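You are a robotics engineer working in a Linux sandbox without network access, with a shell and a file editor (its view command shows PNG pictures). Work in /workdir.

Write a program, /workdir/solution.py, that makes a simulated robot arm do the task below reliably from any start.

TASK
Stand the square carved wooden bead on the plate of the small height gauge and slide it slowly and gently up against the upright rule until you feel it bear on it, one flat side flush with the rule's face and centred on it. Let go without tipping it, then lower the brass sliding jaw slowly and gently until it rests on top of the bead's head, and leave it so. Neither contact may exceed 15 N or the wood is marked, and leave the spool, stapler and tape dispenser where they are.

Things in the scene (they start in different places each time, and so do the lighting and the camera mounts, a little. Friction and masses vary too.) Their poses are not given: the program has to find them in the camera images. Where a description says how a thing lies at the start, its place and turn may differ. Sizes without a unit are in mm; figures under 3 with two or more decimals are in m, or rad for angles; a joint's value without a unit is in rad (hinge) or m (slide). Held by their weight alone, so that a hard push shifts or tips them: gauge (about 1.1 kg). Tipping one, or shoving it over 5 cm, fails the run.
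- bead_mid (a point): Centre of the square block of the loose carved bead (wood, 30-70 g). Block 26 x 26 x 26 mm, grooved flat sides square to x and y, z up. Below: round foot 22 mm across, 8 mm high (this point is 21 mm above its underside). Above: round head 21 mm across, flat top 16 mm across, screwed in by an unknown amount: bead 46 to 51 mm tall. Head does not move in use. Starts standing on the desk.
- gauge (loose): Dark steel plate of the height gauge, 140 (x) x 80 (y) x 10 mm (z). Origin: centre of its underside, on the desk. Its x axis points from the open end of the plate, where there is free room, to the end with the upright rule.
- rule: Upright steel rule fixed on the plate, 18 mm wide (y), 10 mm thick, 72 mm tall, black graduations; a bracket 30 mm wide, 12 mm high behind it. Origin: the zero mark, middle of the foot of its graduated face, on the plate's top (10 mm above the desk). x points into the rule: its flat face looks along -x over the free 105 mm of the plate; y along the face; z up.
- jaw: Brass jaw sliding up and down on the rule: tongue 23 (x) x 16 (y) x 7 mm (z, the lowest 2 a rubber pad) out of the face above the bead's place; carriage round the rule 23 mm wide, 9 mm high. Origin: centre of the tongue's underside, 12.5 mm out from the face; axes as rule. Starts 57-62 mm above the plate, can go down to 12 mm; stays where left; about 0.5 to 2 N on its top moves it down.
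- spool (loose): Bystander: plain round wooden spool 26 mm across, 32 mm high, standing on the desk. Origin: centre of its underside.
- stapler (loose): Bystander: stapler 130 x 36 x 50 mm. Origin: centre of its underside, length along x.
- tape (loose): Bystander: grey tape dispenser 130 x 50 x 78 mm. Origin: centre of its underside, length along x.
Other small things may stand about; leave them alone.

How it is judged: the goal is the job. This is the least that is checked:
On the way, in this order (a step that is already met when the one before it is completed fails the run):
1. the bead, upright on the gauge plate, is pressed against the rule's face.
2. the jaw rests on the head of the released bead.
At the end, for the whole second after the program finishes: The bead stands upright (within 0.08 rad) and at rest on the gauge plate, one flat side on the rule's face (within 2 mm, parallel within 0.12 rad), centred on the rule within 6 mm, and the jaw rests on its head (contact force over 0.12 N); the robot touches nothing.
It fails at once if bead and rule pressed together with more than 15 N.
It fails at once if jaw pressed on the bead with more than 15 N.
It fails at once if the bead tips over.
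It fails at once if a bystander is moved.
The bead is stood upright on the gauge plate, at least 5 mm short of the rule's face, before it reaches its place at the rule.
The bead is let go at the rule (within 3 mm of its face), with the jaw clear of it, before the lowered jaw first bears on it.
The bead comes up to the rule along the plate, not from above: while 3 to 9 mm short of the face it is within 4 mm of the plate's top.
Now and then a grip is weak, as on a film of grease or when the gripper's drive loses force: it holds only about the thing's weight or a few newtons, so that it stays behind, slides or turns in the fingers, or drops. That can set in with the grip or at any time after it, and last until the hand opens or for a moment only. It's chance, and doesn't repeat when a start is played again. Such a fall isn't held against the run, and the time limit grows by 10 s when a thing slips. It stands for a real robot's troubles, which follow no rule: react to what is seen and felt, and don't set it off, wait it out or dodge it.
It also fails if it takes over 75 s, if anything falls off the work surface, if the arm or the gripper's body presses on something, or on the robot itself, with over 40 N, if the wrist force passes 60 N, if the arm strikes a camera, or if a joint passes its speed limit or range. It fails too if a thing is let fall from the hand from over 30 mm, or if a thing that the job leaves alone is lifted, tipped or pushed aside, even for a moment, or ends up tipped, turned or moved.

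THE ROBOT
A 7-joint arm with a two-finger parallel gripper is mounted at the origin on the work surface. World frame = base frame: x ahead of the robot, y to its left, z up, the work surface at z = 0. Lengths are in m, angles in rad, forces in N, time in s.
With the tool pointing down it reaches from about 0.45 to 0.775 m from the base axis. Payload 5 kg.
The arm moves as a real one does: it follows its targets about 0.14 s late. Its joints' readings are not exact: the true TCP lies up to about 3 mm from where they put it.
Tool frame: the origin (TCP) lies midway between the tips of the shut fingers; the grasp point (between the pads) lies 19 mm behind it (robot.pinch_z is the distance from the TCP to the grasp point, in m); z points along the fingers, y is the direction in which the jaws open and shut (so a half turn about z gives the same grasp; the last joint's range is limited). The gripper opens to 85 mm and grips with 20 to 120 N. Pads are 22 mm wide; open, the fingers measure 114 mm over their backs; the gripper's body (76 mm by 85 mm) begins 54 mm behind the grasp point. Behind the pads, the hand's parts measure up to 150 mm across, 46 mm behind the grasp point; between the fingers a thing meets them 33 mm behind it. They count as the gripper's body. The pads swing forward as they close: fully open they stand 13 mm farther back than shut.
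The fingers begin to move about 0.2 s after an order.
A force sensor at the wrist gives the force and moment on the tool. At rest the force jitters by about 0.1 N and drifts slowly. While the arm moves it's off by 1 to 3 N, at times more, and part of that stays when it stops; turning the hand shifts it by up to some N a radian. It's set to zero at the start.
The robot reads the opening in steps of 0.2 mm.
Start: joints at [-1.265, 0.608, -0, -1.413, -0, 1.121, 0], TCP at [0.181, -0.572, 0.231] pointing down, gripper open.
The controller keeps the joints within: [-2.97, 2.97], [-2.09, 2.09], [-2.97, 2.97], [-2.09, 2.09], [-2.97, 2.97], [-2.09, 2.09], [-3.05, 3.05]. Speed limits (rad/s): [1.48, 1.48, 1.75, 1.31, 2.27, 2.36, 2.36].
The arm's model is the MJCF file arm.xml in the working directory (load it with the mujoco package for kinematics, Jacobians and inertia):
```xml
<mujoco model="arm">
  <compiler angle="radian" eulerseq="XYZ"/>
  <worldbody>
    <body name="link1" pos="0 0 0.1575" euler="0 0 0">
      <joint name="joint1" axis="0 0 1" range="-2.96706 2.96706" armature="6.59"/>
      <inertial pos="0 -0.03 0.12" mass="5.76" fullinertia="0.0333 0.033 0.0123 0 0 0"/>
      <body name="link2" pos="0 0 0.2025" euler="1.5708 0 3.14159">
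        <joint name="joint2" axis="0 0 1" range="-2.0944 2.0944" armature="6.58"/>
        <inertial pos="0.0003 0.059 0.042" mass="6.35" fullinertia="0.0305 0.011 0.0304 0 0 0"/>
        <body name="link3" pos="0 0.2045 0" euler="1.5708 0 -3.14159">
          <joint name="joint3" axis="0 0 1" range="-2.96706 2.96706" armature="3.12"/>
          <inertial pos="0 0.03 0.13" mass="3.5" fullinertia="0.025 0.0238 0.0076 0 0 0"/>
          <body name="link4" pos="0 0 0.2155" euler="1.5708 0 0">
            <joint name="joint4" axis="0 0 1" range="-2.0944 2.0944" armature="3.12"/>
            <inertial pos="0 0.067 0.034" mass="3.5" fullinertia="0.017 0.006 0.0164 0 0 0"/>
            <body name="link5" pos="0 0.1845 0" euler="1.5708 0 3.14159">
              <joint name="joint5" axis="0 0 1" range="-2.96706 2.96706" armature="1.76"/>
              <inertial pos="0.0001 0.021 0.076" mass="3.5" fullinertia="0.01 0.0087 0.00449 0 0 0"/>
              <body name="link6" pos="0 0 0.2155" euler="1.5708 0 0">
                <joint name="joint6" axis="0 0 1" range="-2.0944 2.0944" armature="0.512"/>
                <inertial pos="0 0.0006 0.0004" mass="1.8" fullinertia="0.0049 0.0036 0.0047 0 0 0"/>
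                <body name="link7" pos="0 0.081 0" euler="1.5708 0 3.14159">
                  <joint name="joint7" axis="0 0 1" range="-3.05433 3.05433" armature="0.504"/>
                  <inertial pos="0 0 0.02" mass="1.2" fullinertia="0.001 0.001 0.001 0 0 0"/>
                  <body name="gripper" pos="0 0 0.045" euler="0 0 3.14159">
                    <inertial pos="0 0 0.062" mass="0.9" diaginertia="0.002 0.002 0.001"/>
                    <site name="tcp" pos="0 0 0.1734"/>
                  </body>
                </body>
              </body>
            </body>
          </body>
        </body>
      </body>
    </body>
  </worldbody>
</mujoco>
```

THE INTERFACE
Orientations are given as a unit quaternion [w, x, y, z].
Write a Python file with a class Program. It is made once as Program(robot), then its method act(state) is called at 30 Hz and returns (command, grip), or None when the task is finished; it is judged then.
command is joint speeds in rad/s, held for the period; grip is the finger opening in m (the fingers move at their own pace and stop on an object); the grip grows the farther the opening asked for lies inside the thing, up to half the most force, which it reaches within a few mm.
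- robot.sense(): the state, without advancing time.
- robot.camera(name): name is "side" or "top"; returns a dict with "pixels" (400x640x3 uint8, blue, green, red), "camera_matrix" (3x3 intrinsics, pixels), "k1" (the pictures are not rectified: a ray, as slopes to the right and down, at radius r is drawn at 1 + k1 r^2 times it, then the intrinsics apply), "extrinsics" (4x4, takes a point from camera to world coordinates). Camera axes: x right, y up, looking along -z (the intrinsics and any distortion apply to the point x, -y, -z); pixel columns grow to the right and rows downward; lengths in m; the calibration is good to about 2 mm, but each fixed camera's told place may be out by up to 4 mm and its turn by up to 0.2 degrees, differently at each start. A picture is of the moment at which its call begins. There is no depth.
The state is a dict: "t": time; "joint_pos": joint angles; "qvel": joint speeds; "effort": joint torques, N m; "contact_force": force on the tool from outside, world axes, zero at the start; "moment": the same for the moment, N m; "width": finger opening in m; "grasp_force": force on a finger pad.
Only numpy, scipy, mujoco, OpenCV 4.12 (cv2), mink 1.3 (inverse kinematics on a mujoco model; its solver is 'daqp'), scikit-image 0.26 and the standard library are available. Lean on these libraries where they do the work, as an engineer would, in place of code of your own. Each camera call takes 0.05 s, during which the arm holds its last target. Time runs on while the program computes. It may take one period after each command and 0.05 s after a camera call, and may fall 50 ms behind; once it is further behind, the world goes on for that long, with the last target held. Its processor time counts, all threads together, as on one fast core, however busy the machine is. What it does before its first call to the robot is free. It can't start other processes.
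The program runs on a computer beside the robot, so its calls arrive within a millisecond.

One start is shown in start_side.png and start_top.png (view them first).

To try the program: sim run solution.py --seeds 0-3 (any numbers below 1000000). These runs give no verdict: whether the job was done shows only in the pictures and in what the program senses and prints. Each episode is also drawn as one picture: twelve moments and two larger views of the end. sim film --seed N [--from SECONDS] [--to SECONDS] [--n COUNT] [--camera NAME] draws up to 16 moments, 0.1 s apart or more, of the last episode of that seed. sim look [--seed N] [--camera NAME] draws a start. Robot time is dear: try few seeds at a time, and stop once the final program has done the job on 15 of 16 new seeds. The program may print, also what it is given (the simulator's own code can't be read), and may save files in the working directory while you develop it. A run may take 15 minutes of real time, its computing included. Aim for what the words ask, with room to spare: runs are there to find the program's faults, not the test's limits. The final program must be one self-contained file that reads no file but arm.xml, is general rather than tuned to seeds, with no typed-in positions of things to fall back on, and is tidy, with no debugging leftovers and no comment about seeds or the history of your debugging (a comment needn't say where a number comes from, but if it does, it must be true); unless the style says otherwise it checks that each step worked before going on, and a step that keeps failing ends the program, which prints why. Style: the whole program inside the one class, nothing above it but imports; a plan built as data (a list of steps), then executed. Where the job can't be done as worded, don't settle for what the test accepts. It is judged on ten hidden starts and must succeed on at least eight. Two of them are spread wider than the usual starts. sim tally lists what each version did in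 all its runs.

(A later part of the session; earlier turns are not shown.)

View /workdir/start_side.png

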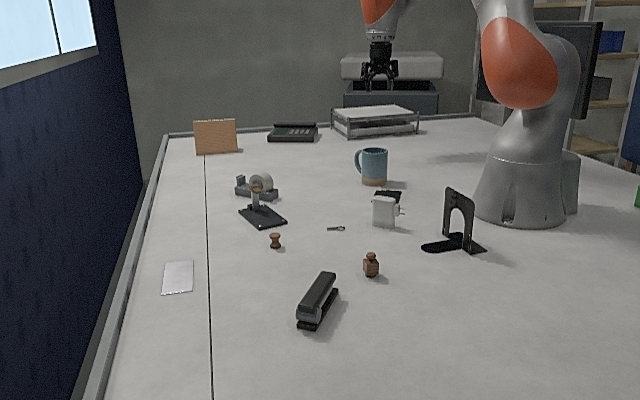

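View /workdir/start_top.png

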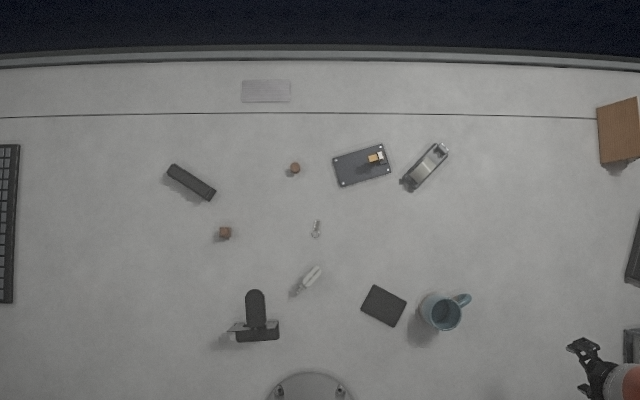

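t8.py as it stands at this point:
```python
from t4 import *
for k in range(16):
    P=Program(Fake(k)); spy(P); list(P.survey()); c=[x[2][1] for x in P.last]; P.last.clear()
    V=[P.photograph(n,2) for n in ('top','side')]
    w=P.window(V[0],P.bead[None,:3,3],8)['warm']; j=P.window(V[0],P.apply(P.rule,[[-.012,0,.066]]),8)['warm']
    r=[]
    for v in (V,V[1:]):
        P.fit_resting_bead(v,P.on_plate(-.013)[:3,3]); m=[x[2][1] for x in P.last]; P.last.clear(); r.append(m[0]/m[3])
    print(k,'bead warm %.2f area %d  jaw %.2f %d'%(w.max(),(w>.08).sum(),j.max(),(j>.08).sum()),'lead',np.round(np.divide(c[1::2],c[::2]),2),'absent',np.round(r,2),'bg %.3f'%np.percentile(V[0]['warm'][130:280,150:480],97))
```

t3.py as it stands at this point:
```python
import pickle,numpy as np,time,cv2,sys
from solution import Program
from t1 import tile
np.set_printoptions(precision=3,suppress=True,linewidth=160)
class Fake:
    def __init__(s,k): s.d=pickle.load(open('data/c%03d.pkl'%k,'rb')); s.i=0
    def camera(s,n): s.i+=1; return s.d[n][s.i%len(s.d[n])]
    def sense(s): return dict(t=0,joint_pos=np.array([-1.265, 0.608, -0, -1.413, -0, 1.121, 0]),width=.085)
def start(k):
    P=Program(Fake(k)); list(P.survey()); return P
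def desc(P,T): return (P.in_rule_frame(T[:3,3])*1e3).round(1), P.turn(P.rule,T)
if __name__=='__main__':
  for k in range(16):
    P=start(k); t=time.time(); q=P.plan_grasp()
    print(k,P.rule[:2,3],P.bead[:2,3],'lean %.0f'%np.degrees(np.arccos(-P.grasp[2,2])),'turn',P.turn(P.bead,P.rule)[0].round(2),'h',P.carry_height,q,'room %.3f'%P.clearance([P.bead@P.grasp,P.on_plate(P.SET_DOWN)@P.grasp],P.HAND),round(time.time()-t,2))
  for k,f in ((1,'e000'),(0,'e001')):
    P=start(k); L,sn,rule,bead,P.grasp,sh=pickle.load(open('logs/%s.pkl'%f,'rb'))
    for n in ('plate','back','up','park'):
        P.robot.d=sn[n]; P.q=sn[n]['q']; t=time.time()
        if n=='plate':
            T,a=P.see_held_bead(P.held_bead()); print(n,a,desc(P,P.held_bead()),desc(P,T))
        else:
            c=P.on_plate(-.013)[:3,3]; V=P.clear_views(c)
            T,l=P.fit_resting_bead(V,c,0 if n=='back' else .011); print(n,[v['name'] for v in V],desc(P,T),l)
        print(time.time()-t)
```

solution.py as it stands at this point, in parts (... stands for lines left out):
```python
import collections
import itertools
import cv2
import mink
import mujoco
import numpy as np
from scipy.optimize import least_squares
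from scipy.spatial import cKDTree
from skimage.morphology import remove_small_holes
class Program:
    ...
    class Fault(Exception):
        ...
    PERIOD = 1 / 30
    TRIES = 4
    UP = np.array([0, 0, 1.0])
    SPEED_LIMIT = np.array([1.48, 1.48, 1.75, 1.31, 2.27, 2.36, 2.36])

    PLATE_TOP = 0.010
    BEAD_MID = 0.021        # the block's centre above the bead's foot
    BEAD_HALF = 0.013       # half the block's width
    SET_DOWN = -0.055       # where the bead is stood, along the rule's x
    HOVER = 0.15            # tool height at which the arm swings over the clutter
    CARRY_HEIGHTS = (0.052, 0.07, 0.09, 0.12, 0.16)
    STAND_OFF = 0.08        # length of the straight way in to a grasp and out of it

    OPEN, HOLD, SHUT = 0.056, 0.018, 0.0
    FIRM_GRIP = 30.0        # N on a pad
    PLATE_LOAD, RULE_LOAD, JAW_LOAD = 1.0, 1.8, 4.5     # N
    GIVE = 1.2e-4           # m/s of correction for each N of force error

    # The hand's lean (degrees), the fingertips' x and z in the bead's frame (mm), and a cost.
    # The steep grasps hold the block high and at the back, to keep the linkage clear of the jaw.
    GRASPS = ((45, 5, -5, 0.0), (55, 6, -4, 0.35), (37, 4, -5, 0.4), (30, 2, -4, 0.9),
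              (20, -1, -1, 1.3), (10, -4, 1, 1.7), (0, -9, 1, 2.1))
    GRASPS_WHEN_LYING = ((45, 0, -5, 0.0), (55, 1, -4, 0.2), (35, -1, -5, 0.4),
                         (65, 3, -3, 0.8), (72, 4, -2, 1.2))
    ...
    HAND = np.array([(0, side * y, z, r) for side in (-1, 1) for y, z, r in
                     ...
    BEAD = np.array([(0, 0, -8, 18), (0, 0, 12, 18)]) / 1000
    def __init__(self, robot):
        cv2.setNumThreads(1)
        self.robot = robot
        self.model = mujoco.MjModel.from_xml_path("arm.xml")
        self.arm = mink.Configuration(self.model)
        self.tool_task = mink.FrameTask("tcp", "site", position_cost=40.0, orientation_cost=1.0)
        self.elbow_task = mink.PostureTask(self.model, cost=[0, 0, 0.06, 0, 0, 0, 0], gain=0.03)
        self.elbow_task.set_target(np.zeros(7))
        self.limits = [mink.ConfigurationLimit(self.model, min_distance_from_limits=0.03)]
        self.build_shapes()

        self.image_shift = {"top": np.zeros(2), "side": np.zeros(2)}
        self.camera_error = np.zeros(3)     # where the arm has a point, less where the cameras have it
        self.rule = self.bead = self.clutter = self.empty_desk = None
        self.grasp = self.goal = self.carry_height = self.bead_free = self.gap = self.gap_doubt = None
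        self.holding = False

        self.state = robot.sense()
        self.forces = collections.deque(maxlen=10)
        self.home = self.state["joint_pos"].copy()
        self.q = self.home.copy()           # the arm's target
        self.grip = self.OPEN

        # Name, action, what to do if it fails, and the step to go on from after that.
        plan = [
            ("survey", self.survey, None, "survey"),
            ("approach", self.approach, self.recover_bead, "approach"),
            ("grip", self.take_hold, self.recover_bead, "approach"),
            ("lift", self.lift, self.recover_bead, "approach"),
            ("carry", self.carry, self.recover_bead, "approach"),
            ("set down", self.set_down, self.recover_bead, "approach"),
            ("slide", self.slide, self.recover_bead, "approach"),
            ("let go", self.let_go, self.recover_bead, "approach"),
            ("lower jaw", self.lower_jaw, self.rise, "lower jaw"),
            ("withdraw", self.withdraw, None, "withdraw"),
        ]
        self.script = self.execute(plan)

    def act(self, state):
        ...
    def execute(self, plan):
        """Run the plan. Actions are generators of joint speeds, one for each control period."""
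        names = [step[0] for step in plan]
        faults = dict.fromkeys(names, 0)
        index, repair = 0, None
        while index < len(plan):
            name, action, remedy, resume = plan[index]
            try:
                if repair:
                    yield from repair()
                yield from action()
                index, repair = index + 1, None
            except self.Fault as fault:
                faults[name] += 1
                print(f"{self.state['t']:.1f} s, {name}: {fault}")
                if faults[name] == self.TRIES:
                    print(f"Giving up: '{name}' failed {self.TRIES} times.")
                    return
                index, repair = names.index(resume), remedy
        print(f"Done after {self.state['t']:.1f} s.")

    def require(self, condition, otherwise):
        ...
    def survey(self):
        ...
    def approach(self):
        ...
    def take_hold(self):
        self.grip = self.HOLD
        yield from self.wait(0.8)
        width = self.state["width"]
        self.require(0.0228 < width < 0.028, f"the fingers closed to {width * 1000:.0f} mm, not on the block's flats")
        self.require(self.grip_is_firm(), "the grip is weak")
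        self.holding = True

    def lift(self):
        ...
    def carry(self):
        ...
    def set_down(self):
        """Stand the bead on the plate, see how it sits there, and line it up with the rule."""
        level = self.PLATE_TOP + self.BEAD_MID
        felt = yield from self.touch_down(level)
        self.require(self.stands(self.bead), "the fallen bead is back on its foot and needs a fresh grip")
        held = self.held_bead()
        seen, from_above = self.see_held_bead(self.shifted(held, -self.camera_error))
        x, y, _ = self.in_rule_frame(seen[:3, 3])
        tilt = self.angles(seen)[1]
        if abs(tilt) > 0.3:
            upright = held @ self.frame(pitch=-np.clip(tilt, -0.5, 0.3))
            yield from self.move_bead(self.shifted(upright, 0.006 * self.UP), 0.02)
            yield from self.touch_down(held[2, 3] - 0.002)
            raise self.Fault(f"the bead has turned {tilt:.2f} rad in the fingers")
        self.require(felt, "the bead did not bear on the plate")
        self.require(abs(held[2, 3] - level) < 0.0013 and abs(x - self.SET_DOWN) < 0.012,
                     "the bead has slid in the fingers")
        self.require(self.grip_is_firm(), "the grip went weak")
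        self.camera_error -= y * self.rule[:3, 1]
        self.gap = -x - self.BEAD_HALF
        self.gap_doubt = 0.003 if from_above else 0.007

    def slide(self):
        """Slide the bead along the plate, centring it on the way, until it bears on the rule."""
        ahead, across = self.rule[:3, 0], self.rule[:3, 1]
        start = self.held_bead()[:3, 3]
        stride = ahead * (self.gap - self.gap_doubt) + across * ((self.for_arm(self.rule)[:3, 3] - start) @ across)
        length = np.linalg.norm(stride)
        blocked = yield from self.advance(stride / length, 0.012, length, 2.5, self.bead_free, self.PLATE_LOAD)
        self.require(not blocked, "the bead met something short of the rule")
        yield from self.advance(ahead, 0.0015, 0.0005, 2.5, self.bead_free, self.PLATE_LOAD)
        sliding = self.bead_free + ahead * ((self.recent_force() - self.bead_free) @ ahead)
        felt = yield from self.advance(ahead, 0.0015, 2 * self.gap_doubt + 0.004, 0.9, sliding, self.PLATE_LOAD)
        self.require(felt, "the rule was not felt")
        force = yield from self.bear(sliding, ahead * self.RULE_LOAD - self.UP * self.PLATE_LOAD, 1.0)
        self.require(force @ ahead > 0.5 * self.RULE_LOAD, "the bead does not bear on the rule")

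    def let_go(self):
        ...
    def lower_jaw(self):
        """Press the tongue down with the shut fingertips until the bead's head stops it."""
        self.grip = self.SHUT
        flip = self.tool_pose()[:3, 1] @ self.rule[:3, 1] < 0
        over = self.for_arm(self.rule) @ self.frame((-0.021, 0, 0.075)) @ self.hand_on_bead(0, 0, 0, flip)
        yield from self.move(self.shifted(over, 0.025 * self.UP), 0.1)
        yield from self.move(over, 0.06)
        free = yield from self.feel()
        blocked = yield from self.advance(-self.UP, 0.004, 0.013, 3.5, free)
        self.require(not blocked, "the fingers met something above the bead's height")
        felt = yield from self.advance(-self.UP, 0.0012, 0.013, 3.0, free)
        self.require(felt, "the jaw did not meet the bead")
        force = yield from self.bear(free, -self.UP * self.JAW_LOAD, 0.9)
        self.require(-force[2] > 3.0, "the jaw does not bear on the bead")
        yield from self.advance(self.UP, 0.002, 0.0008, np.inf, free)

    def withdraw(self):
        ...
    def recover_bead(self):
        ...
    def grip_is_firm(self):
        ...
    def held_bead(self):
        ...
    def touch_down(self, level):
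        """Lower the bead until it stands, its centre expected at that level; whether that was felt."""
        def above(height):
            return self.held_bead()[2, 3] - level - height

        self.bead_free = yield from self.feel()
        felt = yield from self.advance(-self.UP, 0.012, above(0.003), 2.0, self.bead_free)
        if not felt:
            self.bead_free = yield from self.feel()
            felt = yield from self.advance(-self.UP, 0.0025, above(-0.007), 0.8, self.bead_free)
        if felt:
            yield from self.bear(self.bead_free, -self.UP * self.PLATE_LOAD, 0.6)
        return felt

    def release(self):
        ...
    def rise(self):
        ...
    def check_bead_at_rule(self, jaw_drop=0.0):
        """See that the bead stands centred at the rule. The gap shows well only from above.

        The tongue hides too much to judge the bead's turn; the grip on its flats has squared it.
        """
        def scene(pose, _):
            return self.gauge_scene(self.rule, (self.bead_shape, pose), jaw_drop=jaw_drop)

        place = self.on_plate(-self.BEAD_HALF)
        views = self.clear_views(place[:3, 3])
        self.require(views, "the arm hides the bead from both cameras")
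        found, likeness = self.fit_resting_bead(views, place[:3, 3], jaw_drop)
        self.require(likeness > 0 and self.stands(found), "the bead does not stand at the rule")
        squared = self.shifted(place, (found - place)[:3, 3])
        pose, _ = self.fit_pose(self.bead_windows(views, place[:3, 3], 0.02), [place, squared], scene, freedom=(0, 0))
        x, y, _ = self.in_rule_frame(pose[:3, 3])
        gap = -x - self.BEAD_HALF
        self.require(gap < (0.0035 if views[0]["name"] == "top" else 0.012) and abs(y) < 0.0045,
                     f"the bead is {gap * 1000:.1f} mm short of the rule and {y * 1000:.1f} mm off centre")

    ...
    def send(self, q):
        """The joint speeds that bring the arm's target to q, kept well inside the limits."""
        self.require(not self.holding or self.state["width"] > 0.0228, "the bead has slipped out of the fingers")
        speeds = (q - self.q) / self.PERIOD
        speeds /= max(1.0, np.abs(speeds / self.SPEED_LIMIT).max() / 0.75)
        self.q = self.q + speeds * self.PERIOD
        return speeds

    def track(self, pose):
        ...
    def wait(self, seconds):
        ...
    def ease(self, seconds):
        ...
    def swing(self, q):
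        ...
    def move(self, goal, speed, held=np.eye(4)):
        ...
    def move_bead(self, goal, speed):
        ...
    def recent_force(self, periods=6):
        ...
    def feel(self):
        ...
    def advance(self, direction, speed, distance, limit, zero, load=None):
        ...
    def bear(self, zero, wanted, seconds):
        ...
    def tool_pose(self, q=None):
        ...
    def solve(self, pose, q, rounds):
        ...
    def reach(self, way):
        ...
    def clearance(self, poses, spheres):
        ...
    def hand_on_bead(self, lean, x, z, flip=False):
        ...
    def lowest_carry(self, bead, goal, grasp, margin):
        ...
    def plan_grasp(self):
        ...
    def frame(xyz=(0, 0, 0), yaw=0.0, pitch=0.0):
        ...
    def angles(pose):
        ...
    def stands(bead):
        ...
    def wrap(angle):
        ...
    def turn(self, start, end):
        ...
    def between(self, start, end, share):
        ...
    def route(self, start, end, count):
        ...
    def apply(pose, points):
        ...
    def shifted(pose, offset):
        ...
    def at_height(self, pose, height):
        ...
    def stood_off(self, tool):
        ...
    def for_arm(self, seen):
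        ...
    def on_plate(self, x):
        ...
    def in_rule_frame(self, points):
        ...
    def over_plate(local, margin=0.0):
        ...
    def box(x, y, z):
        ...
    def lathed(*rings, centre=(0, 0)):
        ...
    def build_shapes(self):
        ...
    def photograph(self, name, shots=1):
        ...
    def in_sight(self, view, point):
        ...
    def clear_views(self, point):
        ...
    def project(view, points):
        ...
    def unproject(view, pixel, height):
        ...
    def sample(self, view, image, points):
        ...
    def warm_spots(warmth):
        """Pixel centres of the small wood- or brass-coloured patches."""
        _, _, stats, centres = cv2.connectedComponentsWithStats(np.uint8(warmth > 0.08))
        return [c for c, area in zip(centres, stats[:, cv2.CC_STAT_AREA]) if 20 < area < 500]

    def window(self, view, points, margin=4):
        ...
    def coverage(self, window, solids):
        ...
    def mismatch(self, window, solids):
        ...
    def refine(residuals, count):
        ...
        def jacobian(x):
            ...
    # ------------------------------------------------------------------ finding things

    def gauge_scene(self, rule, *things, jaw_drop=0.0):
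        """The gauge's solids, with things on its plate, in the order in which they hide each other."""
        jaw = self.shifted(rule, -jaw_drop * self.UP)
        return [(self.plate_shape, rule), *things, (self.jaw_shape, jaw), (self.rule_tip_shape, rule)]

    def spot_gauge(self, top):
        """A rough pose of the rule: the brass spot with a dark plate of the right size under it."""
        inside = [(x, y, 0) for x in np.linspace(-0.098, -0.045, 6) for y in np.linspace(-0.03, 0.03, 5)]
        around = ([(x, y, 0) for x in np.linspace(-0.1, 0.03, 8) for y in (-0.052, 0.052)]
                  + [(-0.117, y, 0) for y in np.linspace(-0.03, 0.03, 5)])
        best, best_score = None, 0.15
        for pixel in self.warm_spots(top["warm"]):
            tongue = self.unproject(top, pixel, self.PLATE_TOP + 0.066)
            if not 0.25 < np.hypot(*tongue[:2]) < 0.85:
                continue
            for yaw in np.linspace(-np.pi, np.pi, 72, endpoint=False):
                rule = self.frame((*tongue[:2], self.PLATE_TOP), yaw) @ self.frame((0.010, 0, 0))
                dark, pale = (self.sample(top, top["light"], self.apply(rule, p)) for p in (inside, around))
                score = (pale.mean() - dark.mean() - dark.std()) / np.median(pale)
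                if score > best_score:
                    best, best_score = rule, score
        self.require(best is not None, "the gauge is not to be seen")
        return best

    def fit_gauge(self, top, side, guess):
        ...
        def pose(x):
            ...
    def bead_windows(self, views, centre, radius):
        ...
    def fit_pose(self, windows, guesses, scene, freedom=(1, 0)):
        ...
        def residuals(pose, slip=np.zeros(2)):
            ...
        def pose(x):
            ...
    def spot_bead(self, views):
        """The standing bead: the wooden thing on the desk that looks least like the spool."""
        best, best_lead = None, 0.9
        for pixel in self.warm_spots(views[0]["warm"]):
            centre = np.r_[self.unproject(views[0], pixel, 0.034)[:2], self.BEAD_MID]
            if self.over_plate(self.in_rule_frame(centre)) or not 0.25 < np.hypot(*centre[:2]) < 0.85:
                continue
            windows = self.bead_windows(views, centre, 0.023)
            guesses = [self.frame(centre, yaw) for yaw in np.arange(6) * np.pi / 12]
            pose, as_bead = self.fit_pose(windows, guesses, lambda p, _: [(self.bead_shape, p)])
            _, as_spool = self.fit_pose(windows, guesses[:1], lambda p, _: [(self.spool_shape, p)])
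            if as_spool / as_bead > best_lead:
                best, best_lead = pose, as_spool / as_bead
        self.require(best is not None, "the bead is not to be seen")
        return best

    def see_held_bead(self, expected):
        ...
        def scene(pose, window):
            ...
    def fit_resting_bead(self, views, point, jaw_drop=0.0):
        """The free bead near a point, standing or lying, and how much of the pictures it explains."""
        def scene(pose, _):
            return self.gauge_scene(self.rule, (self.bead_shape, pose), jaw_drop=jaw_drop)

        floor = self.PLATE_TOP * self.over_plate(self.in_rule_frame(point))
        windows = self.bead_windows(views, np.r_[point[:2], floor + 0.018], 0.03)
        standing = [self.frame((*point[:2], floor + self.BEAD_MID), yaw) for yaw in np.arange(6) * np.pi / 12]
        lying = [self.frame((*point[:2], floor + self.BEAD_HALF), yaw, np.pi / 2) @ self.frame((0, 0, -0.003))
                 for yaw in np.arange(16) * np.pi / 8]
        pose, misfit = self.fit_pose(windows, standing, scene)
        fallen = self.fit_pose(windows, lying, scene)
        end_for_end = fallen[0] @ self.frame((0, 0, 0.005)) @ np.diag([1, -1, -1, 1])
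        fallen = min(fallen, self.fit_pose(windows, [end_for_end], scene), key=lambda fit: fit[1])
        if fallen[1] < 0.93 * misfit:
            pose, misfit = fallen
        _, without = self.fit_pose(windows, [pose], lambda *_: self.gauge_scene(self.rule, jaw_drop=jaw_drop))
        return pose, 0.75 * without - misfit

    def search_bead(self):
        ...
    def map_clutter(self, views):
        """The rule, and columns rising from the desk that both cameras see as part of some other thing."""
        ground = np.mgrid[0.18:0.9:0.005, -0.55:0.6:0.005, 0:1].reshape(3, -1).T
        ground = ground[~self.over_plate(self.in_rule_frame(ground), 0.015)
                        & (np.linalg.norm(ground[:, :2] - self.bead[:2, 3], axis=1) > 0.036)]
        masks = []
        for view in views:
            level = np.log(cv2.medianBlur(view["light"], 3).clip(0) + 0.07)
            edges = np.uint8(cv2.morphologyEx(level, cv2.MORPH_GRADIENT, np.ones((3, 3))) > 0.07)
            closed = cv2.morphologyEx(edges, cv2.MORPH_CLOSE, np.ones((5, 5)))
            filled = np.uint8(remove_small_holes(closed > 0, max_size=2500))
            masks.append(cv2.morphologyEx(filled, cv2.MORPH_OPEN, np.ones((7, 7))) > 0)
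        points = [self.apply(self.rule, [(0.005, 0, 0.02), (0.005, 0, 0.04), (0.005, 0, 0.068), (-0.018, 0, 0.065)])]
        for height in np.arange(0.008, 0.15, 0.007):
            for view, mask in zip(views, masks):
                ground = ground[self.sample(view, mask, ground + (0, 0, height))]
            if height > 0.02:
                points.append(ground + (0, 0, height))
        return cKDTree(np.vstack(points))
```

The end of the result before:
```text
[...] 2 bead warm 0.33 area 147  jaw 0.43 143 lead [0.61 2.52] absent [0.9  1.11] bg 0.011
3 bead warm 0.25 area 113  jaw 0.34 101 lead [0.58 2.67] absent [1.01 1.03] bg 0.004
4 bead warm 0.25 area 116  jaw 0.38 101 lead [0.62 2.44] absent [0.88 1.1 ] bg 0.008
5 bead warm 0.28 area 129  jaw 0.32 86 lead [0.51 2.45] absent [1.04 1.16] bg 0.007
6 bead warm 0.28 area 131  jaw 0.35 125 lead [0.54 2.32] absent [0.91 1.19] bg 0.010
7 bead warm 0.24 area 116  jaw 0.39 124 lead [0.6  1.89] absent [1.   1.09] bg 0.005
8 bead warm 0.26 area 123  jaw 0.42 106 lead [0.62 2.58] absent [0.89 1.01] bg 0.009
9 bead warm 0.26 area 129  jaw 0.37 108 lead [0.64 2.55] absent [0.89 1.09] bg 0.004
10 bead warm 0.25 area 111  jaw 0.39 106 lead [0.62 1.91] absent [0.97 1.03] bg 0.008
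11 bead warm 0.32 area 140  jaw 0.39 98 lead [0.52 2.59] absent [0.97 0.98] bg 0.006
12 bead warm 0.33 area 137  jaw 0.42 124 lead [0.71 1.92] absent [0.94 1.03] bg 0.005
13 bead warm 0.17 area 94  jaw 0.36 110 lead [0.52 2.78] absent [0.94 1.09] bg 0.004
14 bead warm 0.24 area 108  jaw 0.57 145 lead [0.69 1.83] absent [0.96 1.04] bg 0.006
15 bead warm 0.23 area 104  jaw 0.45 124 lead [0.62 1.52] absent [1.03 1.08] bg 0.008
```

```bash
cd /workdir; python3 - <<'E'
s=open('solution.py').read()
def R(a,b):
    global s
    assert a in s,a
    s=s.replace(a,b)
R("0.75 * without","0.8 * without")
R("0.93 * misfit","0.88 * misfit")
R("warmth > 0.08","warmth > 0.06")
R("(0.0035 if","(0.004 if")
R("-self.UP, 0.012, above","-self.UP, 0.006, above")
R("-self.UP, 0.0025, above","-self.UP, 0.002, above")
R("0.004, 0.013, 3.5, free","0.004, 0.012, 3.5, free")
R("0.0012, 0.013, 3.0, free","0.0012, 0.014, 3.0, free")
R('''            pose, as_bead = self.fit_pose(windows, guesses, lambda p, _: [(self.bead_shape, p)])
            _, as_spool = self.fit_pose(windows, guesses[:1], lambda p, _: [(self.spool_shape, p)])
''','''            pose, as_bead = self.fit_pose(windows, guesses, self.scene_with(self.bead_shape))
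            _, as_spool = self.fit_pose(windows, guesses[:1], self.scene_with(self.spool_shape))
''')
R('''        def scene(pose, _):
            return self.gauge_scene(self.rule, (self.bead_shape, pose), jaw_drop=jaw_drop)

        place''','''        place''')
R("        pose, _ = self.fit_pose(self.bead_windows(views, place[:3, 3], 0.02), [place, squared], scene, freedom=(0, 0))",
"""        pose, _ = self.fit_pose(self.bead_windows(views, place[:3, 3], 0.02), [place, squared],
                                self.scene_with(self.bead_shape, jaw_drop), freedom=(0, 0))""")
R('''        def scene(pose, _):
            return self.gauge_scene(self.rule, (self.bead_shape, pose), jaw_drop=jaw_drop)

        floor''','''        scene = self.scene_with(self.bead_shape, jaw_drop)
        floor''')
R('''    def spot_gauge(''','''    def scene_with(self, shape, jaw_drop=0.0):
        return lambda pose, _: self.gauge_scene(self.rule, (shape, pose), jaw_drop=jaw_drop)

    def spot_gauge(''')
R('''        self.require(gap < (0.004 if views[0]["name"] == "top" else 0.012) and abs(y) < 0.0045,
                     f"the bead is {gap * 1000:.1f} mm short of the rule and {y * 1000:.1f} mm off centre")
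''','''        self.camera_error -= y * self.rule[:3, 1]
        finding = f"the {views[0]['name']} camera shows a gap of {gap * 1000:.1f} mm, {y * 1000:.1f} mm off centre"
        self.require(gap < (0.004 if views[0]["name"] == "top" else 0.012) and abs(y) < 0.0045, finding)
        self.say(finding)
''')
R('''print(f"{self.state['t']:.1f} s, {name}: {fault}")''','''self.say(f"{name}: {fault}")''')
R('''print(f"Giving up: '{name}' failed {self.TRIES} times.")''','''self.say(f"giving up, as '{name}' has failed {self.TRIES} times")''')
R('''        print(f"Done after {self.state['t']:.1f} s.")
''','''        self.say("done")

    def say(self, text):
        print(f"{self.state['t']:5.1f} s  {text}")
''')
R('''"the bead does not bear on the rule")
''','''"the bead does not bear on the rule")
        self.say(f"the bead bears on the rule with {force @ ahead:.1f} N")
''')
R('''"the jaw does not bear on the bead")
''','''"the jaw does not bear on the bead")
        height = self.tool_pose()[2, 3] - self.PLATE_TOP - self.TONGUE
        self.say(f"the jaw bears on the bead with {-force[2]:.1f} N, {height * 1000:.1f} mm above the plate")
''')
R("    SET_DOWN = ","    TONGUE = 0.007          # thickness of the jaw's tongue\n    SET_DOWN = ")
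R('''        points = [self.apply(self.rule, [(0.005, 0, 0.02), (0.005, 0, 0.04), (0.005, 0, 0.068), (-0.018, 0, 0.065)])]
''','''        plate = np.mgrid[-0.105:0.036:0.01, -0.04:0.041:0.01, -0.001:0].reshape(3, -1).T
        upright = [(0.005, 0, 0.02), (0.005, 0, 0.04), (0.005, 0, 0.068), (-0.018, 0, 0.065)]
        points = [self.apply(self.rule, np.vstack([plate, upright]))]
''')
R('"""The rule, and columns rising','"""The gauge, and columns rising')
R('''        self.rule = self.bead = self.clutter = self.empty_desk = None
        self.grasp = self.goal = self.carry_height = self.bead_free = self.gap = self.gap_doubt = None
''','''        self.rule = self.bead = None        # poses, as the cameras have them
        self.clutter = None                 # points that the hand must keep away from
        self.empty_desk = None              # the top picture's warmth without the bead
        self.grasp = None                   # the tool's pose in the bead's frame
        self.goal = self.carry_height = None
        self.bead_free = None               # the force reading with the bead hanging free
        self.gap = self.gap_doubt = None    # from the bead to the rule, and how far out that may be
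''')
R("    CARRY_HEIGHTS = (0.052, 0.07, 0.09, 0.12, 0.16)\n","")
R("    OPEN, HOLD, SHUT","    CARRY_HEIGHTS = (0.052, 0.07, 0.09, 0.12, 0.16)     # of the block's centre\n\n    OPEN, HOLD, SHUT")
R("out of it\n\n    CARRY","out of it\n    CARRY")
R("    FIRM_GRIP =","    ON_FLATS = (0.0228, 0.028)      # openings that mean the block is held by two flat sides\n    FIRM_GRIP =")
R('''        self.require(0.0228 < width < 0.028, f"the fingers closed to {width * 1000:.0f} mm, not on the block's flats")''',
'''        self.require(self.ON_FLATS[0] < width < self.ON_FLATS[1],
                     f"the fingers closed to {width * 1000:.0f} mm, not on the block's flats")''')
R('''        self.require(not self.holding or self.state["width"] > 0.0228, "the bead has slipped out of the fingers")''',
'''        self.require(not self.holding or self.state["width"] > self.ON_FLATS[0],
                     "the bead has slipped out of the fingers")''')
open('solution.py','w').write(s)
E
export OPENBLAS_NUM_THREADS=1; python3 t8.py | cut -d' ' -f1,11-15; sed -i '/for k,f in/,$d' t3.py; python3 t3.py; awk 'length>120' solution.py; sed -n 1,330p solution.py
```

```text
0 lead [0.56 2.58] absent [0.96
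1 lead [0.54 2.17] absent [0.98
2 lead [0.62 2.5 ] absent
3 lead [0.57 2.67] absent [1.01
4 lead [0.63 2.44] absent [0.88
5 lead [0.5  2.45] absent
6 lead [0.54 2.32] absent [0.91
7 lead [0.61 1.9 ] absent
8 lead [0.62 2.58] absent [0.89
9 lead [0.64 2.55] absent [0.89
10 lead [0.63 1.91] absent [0.98
11 lead [0.52 2.6 ] absent
12 lead [0.71 2.41] absent [0.95
13 lead [0.52 2.74] absent [0.94
14 lead [0.69 1.82] absent [0.96
15 lead [0.62 2.3 ] absent
0 [ 0.462 -0.144] [0.596 0.293] lean 45 turn -1.37 h 0.09 [ 1.     0.904 -0.358 -1.434 -0.664  0.903 -1.189] room 0.013 0.06
1 [ 0.677 -0.106] [0.497 0.127] lean 45 turn 0.23 h 0.052 [ 0.841  0.78  -0.286 -1.671 -0.605  1.096 -0.841] room 0.009 0.07
2 [ 0.422 -0.267] [0.526 0.266] lean 45 turn 0.01 h 0.07 [ 0.67   1.211 -0.108 -0.737 -0.273  1.888 -0.513] room 0.011 0.09
3 [ 0.62  -0.256] [0.551 0.257] lean 45 turn -0.72 h 0.07 [ 0.941  0.917 -0.281 -1.381 -0.585  1.163 -0.994] room 0.013 0.09
4 [ 0.442 -0.178] [0.365 0.211] lean 30 turn 0.86 h 0.16 [ 0.624  0.703 -0.036 -1.613 -0.088  1.339 -0.177] room 0.009 0.05
5 [ 0.509 -0.165] [0.526 0.274] lean 30 turn -0.72 h 0.12 [ 0.805  0.851 -0.162 -1.336 -0.377  1.212 -0.97 ] room 0.011 0.08
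6 [ 0.528 -0.103] [0.561 0.223] lean 45 turn -1.13 h 0.052 [ 1.081  0.765 -0.491 -1.79  -0.822  0.597 -1.134] room 0.013 0.08
7 [ 0.555 -0.128] [0.479 0.338] lean 45 turn -0.14 h 0.052 [ 0.867  1.152 -0.13  -0.862 -0.326  1.781 -0.6  ] room 0.013 0.09
8 [ 0.57  -0.183] [0.537 0.195] lean 45 turn -0.22 h 0.052 [ 0.937  0.819 -0.325 -1.602 -0.653  1.003 -0.978] room 0.005 0.09
9 [ 0.504 -0.229] [0.598 0.262] lean 37 turn -0.22 h 0.07 [ 0.821  0.919 -0.24  -1.277 -0.503  1.116 -1.166] room 0.014 0.07
10 [ 0.625 -0.292] [0.465 0.155] lean 45 turn 0.04 h 0.052 [ 0.634  0.933 -0.127 -1.315 -0.323  1.567 -0.507] room 0.013 0.07
11 [ 0.403 -0.179] [0.401 0.32 ] lean 45 turn 2.44 h 0.052 [-0.105  0.669  0.455 -1.972  0.871  0.687  0.918] room 0.010 0.08
12 [ 0.584 -0.078] [0.585 0.124] lean 37 turn 2.45 h 0.052 [-0.19   0.891  0.207 -1.328  0.462  1.23   0.97 ] room 0.014 0.1
13 [ 0.514 -0.118] [0.486 0.366] lean 37 turn 0.38 h 0.07 [ 0.722  1.225 -0.042 -0.632 -0.109  1.913 -0.241] room 0.014 0.12
14 [ 0.697 -0.125] [0.62  0.113] lean 30 turn 0.57 h 0.052 [ 0.453  0.962 -0.137 -1.115 -0.343  1.358 -0.925] room 0.012 0.2
15 [ 0.494 -0.089] [0.545 0.073] lean 45 turn 0.24 h 0.052 [ 0.371  1.087 -0.112 -0.995 -0.283  1.751 -0.498] room 0.013 0.06
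import collections
import itertools

import cv2
import mink
import mujoco
import numpy as np
from scipy.optimize import least_squares
from scipy.spatial import cKDTree
from skimage.morphology import remove_small_holes


class Program:
    """Stands the bead on the height gauge, slides it up to the rule and lowers the jaw on to it.

    The hand leans away from the rule so that it passes under the jaw. The cameras give the places
    of things; the plate, the rule and the bead's head are found by touch. Poses are 4x4 matrices.
    """

    class Fault(Exception):
        """A step did not work; the message says why."""

    PERIOD = 1 / 30
    TRIES = 4
    UP = np.array([0, 0, 1.0])
    SPEED_LIMIT = np.array([1.48, 1.48, 1.75, 1.31, 2.27, 2.36, 2.36])

    PLATE_TOP = 0.010
    BEAD_MID = 0.021        # the block's centre above the bead's foot
    BEAD_HALF = 0.013       # half the block's width
    TONGUE = 0.007          # thickness of the jaw's tongue
    SET_DOWN = -0.055       # where the bead is stood, along the rule's x
    HOVER = 0.15            # tool height at which the arm swings over the clutter
    STAND_OFF = 0.08        # length of the straight way in to a grasp and out of it
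    CARRY_HEIGHTS = (0.052, 0.07, 0.09, 0.12, 0.16)     # of the block's centre

    OPEN, HOLD, SHUT = 0.056, 0.018, 0.0
    ON_FLATS = (0.0228, 0.028)      # openings that mean the block is held by two flat sides
    FIRM_GRIP = 30.0        # N on a pad
    PLATE_LOAD, RULE_LOAD, JAW_LOAD = 1.0, 1.8, 4.5     # N
    GIVE = 1.2e-4           # m/s of correction for each N of force error

    # The hand's lean (degrees), the fingertips' x and z in the bead's frame (mm), and a cost.
    # The steep grasps hold the block high and at the back, to keep the linkage clear of the jaw.
    GRASPS = ((45, 5, -5, 0.0), (55, 6, -4, 0.35), (37, 4, -5, 0.4), (30, 2, -4, 0.9),
              (20, -1, -1, 1.3), (10, -4, 1, 1.7), (0, -9, 1, 2.1))
    GRASPS_WHEN_LYING = ((45, 0, -5, 0.0), (55, 1, -4, 0.2), (35, -1, -5, 0.4),
                         (65, 3, -3, 0.8), (72, 4, -2, 1.2))

    # Spheres (x, y, z, radius) that stand for the open hand and the wrist, and for the bead.
    HAND = np.array([(0, side * y, z, r) for side in (-1, 1) for y, z, r in
                     ((33, -12, 13), (33, -30, 13), (42, -50, 16), (55, -72, 18), (52, -98, 20))]
                    + [(0, 0, z, r) for z, r in
                       ((-70, 22), (-120, 45), (-155, 45), (-200, 52), (-250, 60), (-300, 85))]) / 1000
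    BEAD = np.array([(0, 0, -8, 18), (0, 0, 12, 18)]) / 1000

    def __init__(self, robot):
        cv2.setNumThreads(1)
        self.robot = robot
        self.model = mujoco.MjModel.from_xml_path("arm.xml")
        self.arm = mink.Configuration(self.model)
        self.tool_task = mink.FrameTask("tcp", "site", position_cost=40.0, orientation_cost=1.0)
        self.elbow_task = mink.PostureTask(self.model, cost=[0, 0, 0.06, 0, 0, 0, 0], gain=0.03)
        self.elbow_task.set_target(np.zeros(7))
        self.limits = [mink.ConfigurationLimit(self.model, min_distance_from_limits=0.03)]
        self.build_shapes()

        self.image_shift = {"top": np.zeros(2), "side": np.zeros(2)}
        self.camera_error = np.zeros(3)     # where the arm has a point, less where the cameras have it
        self.rule = self.bead = None        # poses, as the cameras have them
        self.clutter = None                 # points that the hand must keep away from
        self.empty_desk = None              # the top picture's warmth without the bead
        self.grasp = None                   # the tool's pose in the bead's frame
        self.goal = self.carry_height = None
        self.bead_free = None               # the force reading with the bead hanging free
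        self.gap = self.gap_doubt = None    # from the bead to the rule, and how far out that may be
        self.holding = False

        self.state = robot.sense()
        self.forces = collections.deque(maxlen=10)
        self.home = self.state["joint_pos"].copy()
        self.q = self.home.copy()           # the arm's target
        self.grip = self.OPEN

        # Name, action, what to do if it fails, and the step to go on from after that.
        plan = [
            ("survey", self.survey, None, "survey"),
            ("approach", self.approach, self.recover_bead, "approach"),
            ("grip", self.take_hold, self.recover_bead, "approach"),
            ("lift", self.lift, self.recover_bead, "approach"),
            ("carry", self.carry, self.recover_bead, "approach"),
            ("set down", self.set_down, self.recover_bead, "approach"),
            ("slide", self.slide, self.recover_bead, "approach"),
            ("let go", self.let_go, self.recover_bead, "approach"),
            ("lower jaw", self.lower_jaw, self.rise, "lower jaw"),
            ("withdraw", self.withdraw, None, "withdraw"),
        ]
        self.script = self.execute(plan)

    def act(self, state):
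        self.state = state
        self.forces.append(state["contact_force"])
        speeds = next(self.script, None)
        return None if speeds is None else (speeds, self.grip)

    def execute(self, plan):
        """Run the plan. Actions are generators of joint speeds, one for each control period."""
        names = [step[0] for step in plan]
        faults = dict.fromkeys(names, 0)
        index, repair = 0, None
        while index < len(plan):
            name, action, remedy, resume = plan[index]
            try:
                if repair:
                    yield from repair()
                yield from action()
                index, repair = index + 1, None
            except self.Fault as fault:
                faults[name] += 1
                self.say(f"{name}: {fault}")
                if faults[name] == self.TRIES:
                    self.say(f"giving up, as '{name}' has failed {self.TRIES} times")
                    return
                index, repair = names.index(resume), remedy
        self.say("done")

    def say(self, text):
        print(f"{self.state['t']:5.1f} s  {text}")

    def require(self, condition, otherwise):
        if not condition:
            raise self.Fault(otherwise)

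    # ------------------------------------------------------------------ the steps

    def survey(self):
        """Find the gauge, the bead and everything that is in the way."""
        yield from self.wait(0.1)
        views = [self.photograph(name, 2) for name in ("top", "side")]
        self.rule = self.fit_gauge(*views, self.spot_gauge(views[0]))
        self.bead = self.spot_bead(views)
        self.clutter = self.map_clutter(views)
        self.empty_desk = views[0]["warm"].copy()
        u, v = np.rint(self.project(views[0], self.bead[:3, 3])).astype(int).tolist()
        cv2.circle(self.empty_desk, (u, v), 13, 0, cv2.FILLED)

    def approach(self):
        """Bring the open fingers round the block."""
        hover = self.plan_grasp()
        target = self.for_arm(self.bead) @ self.grasp
        entry = self.stood_off(target)
        way = entry - self.tool_pose()
        if np.linalg.norm(way[:3, 3]) > 0.05 or np.abs(way).max() > 0.4:
            yield from self.rise()
            yield from self.swing(hover)
        yield from self.move(entry, 0.12)
        yield from self.move(target, 0.08)

    def take_hold(self):
        self.grip = self.HOLD
        yield from self.wait(0.8)
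        width = self.state["width"]
        self.require(self.ON_FLATS[0] < width < self.ON_FLATS[1],
                     f"the fingers closed to {width * 1000:.0f} mm, not on the block's flats")
        self.require(self.grip_is_firm(), "the grip is weak")
        self.holding = True

    def lift(self):
        start = self.held_bead()
        yield from self.move_bead(self.at_height(start, self.carry_height), 0.06)
        yield from self.wait(0.2)
        if not self.grip_is_firm():
            yield from self.touch_down(start[2, 3])
            raise self.Fault("the grip went weak")

    def carry(self):
        goal = self.for_arm(self.goal)
        yield from self.move_bead(self.at_height(goal, self.carry_height), 0.14)
        if self.carry_height > self.CARRY_HEIGHTS[0]:
            yield from self.move_bead(self.at_height(goal, self.CARRY_HEIGHTS[0]), 0.08)

    def set_down(self):
        """Stand the bead on the plate, see how it sits there, and line it up with the rule."""
        level = self.PLATE_TOP + self.BEAD_MID
        felt = yield from self.touch_down(level)
        self.require(self.stands(self.bead), "the fallen bead is back on its foot and needs a fresh grip")
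        held = self.held_bead()
        seen, from_above = self.see_held_bead(self.shifted(held, -self.camera_error))
        x, y, _ = self.in_rule_frame(seen[:3, 3])
        tilt = self.angles(seen)[1]
        if abs(tilt) > 0.3:
            upright = held @ self.frame(pitch=-np.clip(tilt, -0.5, 0.3))
            yield from self.move_bead(self.shifted(upright, 0.006 * self.UP), 0.02)
            yield from self.touch_down(held[2, 3] - 0.002)
            raise self.Fault(f"the bead has turned {tilt:.2f} rad in the fingers")
        self.require(felt, "the bead did not bear on the plate")
        self.require(abs(held[2, 3] - level) < 0.0013 and abs(x - self.SET_DOWN) < 0.012,
                     "the bead has slid in the fingers")
        self.require(self.grip_is_firm(), "the grip went weak")
        self.camera_error -= y * self.rule[:3, 1]
        self.gap = -x - self.BEAD_HALF
        self.gap_doubt = 0.003 if from_above else 0.007

    def slide(self):
        """Slide the bead along the plate, centring it on the way, until it bears on the rule."""
        ahead, across = self.rule[:3, 0], self.rule[:3, 1]
        start = self.held_bead()[:3, 3]
        stride = ahead * (self.gap - self.gap_doubt) + across * ((self.for_arm(self.rule)[:3, 3] - start) @ across)
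        length = np.linalg.norm(stride)
        blocked = yield from self.advance(stride / length, 0.012, length, 2.5, self.bead_free, self.PLATE_LOAD)
        self.require(not blocked, "the bead met something short of the rule")
        yield from self.advance(ahead, 0.0015, 0.0005, 2.5, self.bead_free, self.PLATE_LOAD)
        sliding = self.bead_free + ahead * ((self.recent_force() - self.bead_free) @ ahead)
        felt = yield from self.advance(ahead, 0.0015, 2 * self.gap_doubt + 0.004, 0.9, sliding, self.PLATE_LOAD)
        self.require(felt, "the rule was not felt")
        force = yield from self.bear(sliding, ahead * self.RULE_LOAD - self.UP * self.PLATE_LOAD, 1.0)
        self.require(force @ ahead > 0.5 * self.RULE_LOAD, "the bead does not bear on the rule")
        self.say(f"the bead bears on the rule with {force @ ahead:.1f} N")

    def let_go(self):
        """Open the hand, draw it back, and see that the bead stands at the rule."""
        yield from self.release()
        self.check_bead_at_rule()

    def lower_jaw(self):
        """Press the tongue down with the shut fingertips until the bead's head stops it."""
        self.grip = self.SHUT
        flip = self.tool_pose()[:3, 1] @ self.rule[:3, 1] < 0
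        over = self.for_arm(self.rule) @ self.frame((-0.021, 0, 0.075)) @ self.hand_on_bead(0, 0, 0, flip)
        yield from self.move(self.shifted(over, 0.025 * self.UP), 0.1)
        yield from self.move(over, 0.06)
        free = yield from self.feel()
        blocked = yield from self.advance(-self.UP, 0.004, 0.012, 3.5, free)
        self.require(not blocked, "the fingers met something above the bead's height")
        felt = yield from self.advance(-self.UP, 0.0012, 0.014, 3.0, free)
        self.require(felt, "the jaw did not meet the bead")
        force = yield from self.bear(free, -self.UP * self.JAW_LOAD, 0.9)
        self.require(-force[2] > 3.0, "the jaw does not bear on the bead")
        height = self.tool_pose()[2, 3] - self.PLATE_TOP - self.TONGUE
        self.say(f"the jaw bears on the bead with {-force[2]:.1f} N, {height * 1000:.1f} mm above the plate")
        yield from self.advance(self.UP, 0.002, 0.0008, np.inf, free)

    def withdraw(self):
        yield from self.move(self.at_height(self.tool_pose(), 0.12), 0.08)
        yield from self.wait(0.15)
        self.check_bead_at_rule(jaw_drop=0.011)

    def recover_bead(self):
        """Free the hand and find the bead again, turning the arm aside if it hides it."""
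        if self.grip == self.HOLD:
            yield from self.release()
        if self.search_bead():
            return
        yield from self.rise()
        yield from self.swing(np.r_[np.arctan2(self.bead[1, 3], self.bead[0, 3]) - 1.0, self.q[1:]])
        yield from self.wait(0.3)
        self.require(self.search_bead(), "the bead is not to be seen")

    # ------------------------------------------------------------------ parts of steps

    def grip_is_firm(self):
        return self.state["grasp_force"] > self.FIRM_GRIP

    def held_bead(self):
        """Where the arm has the bead, if it has not slipped."""
        return self.tool_pose() @ np.linalg.inv(self.grasp)

    def touch_down(self, level):
        """Lower the bead until it stands, its centre expected at that level; whether that was felt."""
        def above(height):
            return self.held_bead()[2, 3] - level - height

        self.bead_free = yield from self.feel()
        felt = yield from self.advance(-self.UP, 0.006, above(0.003), 2.0, self.bead_free)
        if not felt:
            self.bead_free = yield from self.feel()
            felt = yield from self.advance(-self.UP, 0.002, above(-0.007), 0.8, self.bead_free)
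        if felt:
            yield from self.bear(self.bead_free, -self.UP * self.PLATE_LOAD, 0.6)
        return felt

    def release(self):
        self.bead = self.shifted(self.held_bead(), -self.camera_error)
        self.holding, self.grip = False, self.OPEN
        yield from self.wait(0.6)
        yield from self.move(self.stood_off(self.tool_pose()), 0.1)
        yield from self.wait(0.15)

    def rise(self):
        pose = self.tool_pose()
        if pose[2, 3] < self.HOVER - 0.005:
            yield from self.move(self.at_height(pose, self.HOVER), 0.12)

    def check_bead_at_rule(self, jaw_drop=0.0):
        """See that the bead stands centred at the rule. The gap shows well only from above.

        The tongue hides too much to judge the bead's turn; the grip on its flats has squared it.
        """
        place = self.on_plate(-self.BEAD_HALF)
        views = self.clear_views(place[:3, 3])
        self.require(views, "the arm hides the bead from both cameras")
        found, likeness = self.fit_resting_bead(views, place[:3, 3], jaw_drop)
        self.require(likeness > 0 and self.stands(found), "the bead does not stand at the rule")
        squared = self.shifted(place, (found - place)[:3, 3])
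        pose, _ = self.fit_pose(self.bead_windows(views, place[:3, 3], 0.02), [place, squared],
                                self.scene_with(self.bead_shape, jaw_drop), freedom=(0, 0))
        x, y, _ = self.in_rule_frame(pose[:3, 3])
        gap = -x - self.BEAD_HALF
        self.camera_error -= y * self.rule[:3, 1]
        finding = f"the {views[0]['name']} camera shows a gap of {gap * 1000:.1f} mm, {y * 1000:.1f} mm off centre"
        self.require(gap < (0.004 if views[0]["name"] == "top" else 0.012) and abs(y) < 0.0045, finding)
        self.say(finding)

    # ------------------------------------------------------------------ motion

    def send(self, q):
        """The joint speeds that bring the arm's target to q, kept well inside the limits."""
        self.require(not self.holding or self.state["width"] > self.ON_FLATS[0],
                     "the bead has slipped out of the fingers")
        speeds = (q - self.q) / self.PERIOD
        speeds /= max(1.0, np.abs(speeds / self.SPEED_LIMIT).max() / 0.75)
        self.q = self.q + speeds * self.PERIOD
        return speeds

    def track(self, pose):
        return self.send(self.solve(pose, self.q, 2))

    def wait(self, seconds):
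        for _ in range(round(seconds / self.PERIOD)):
            yield self.send(self.q)
```

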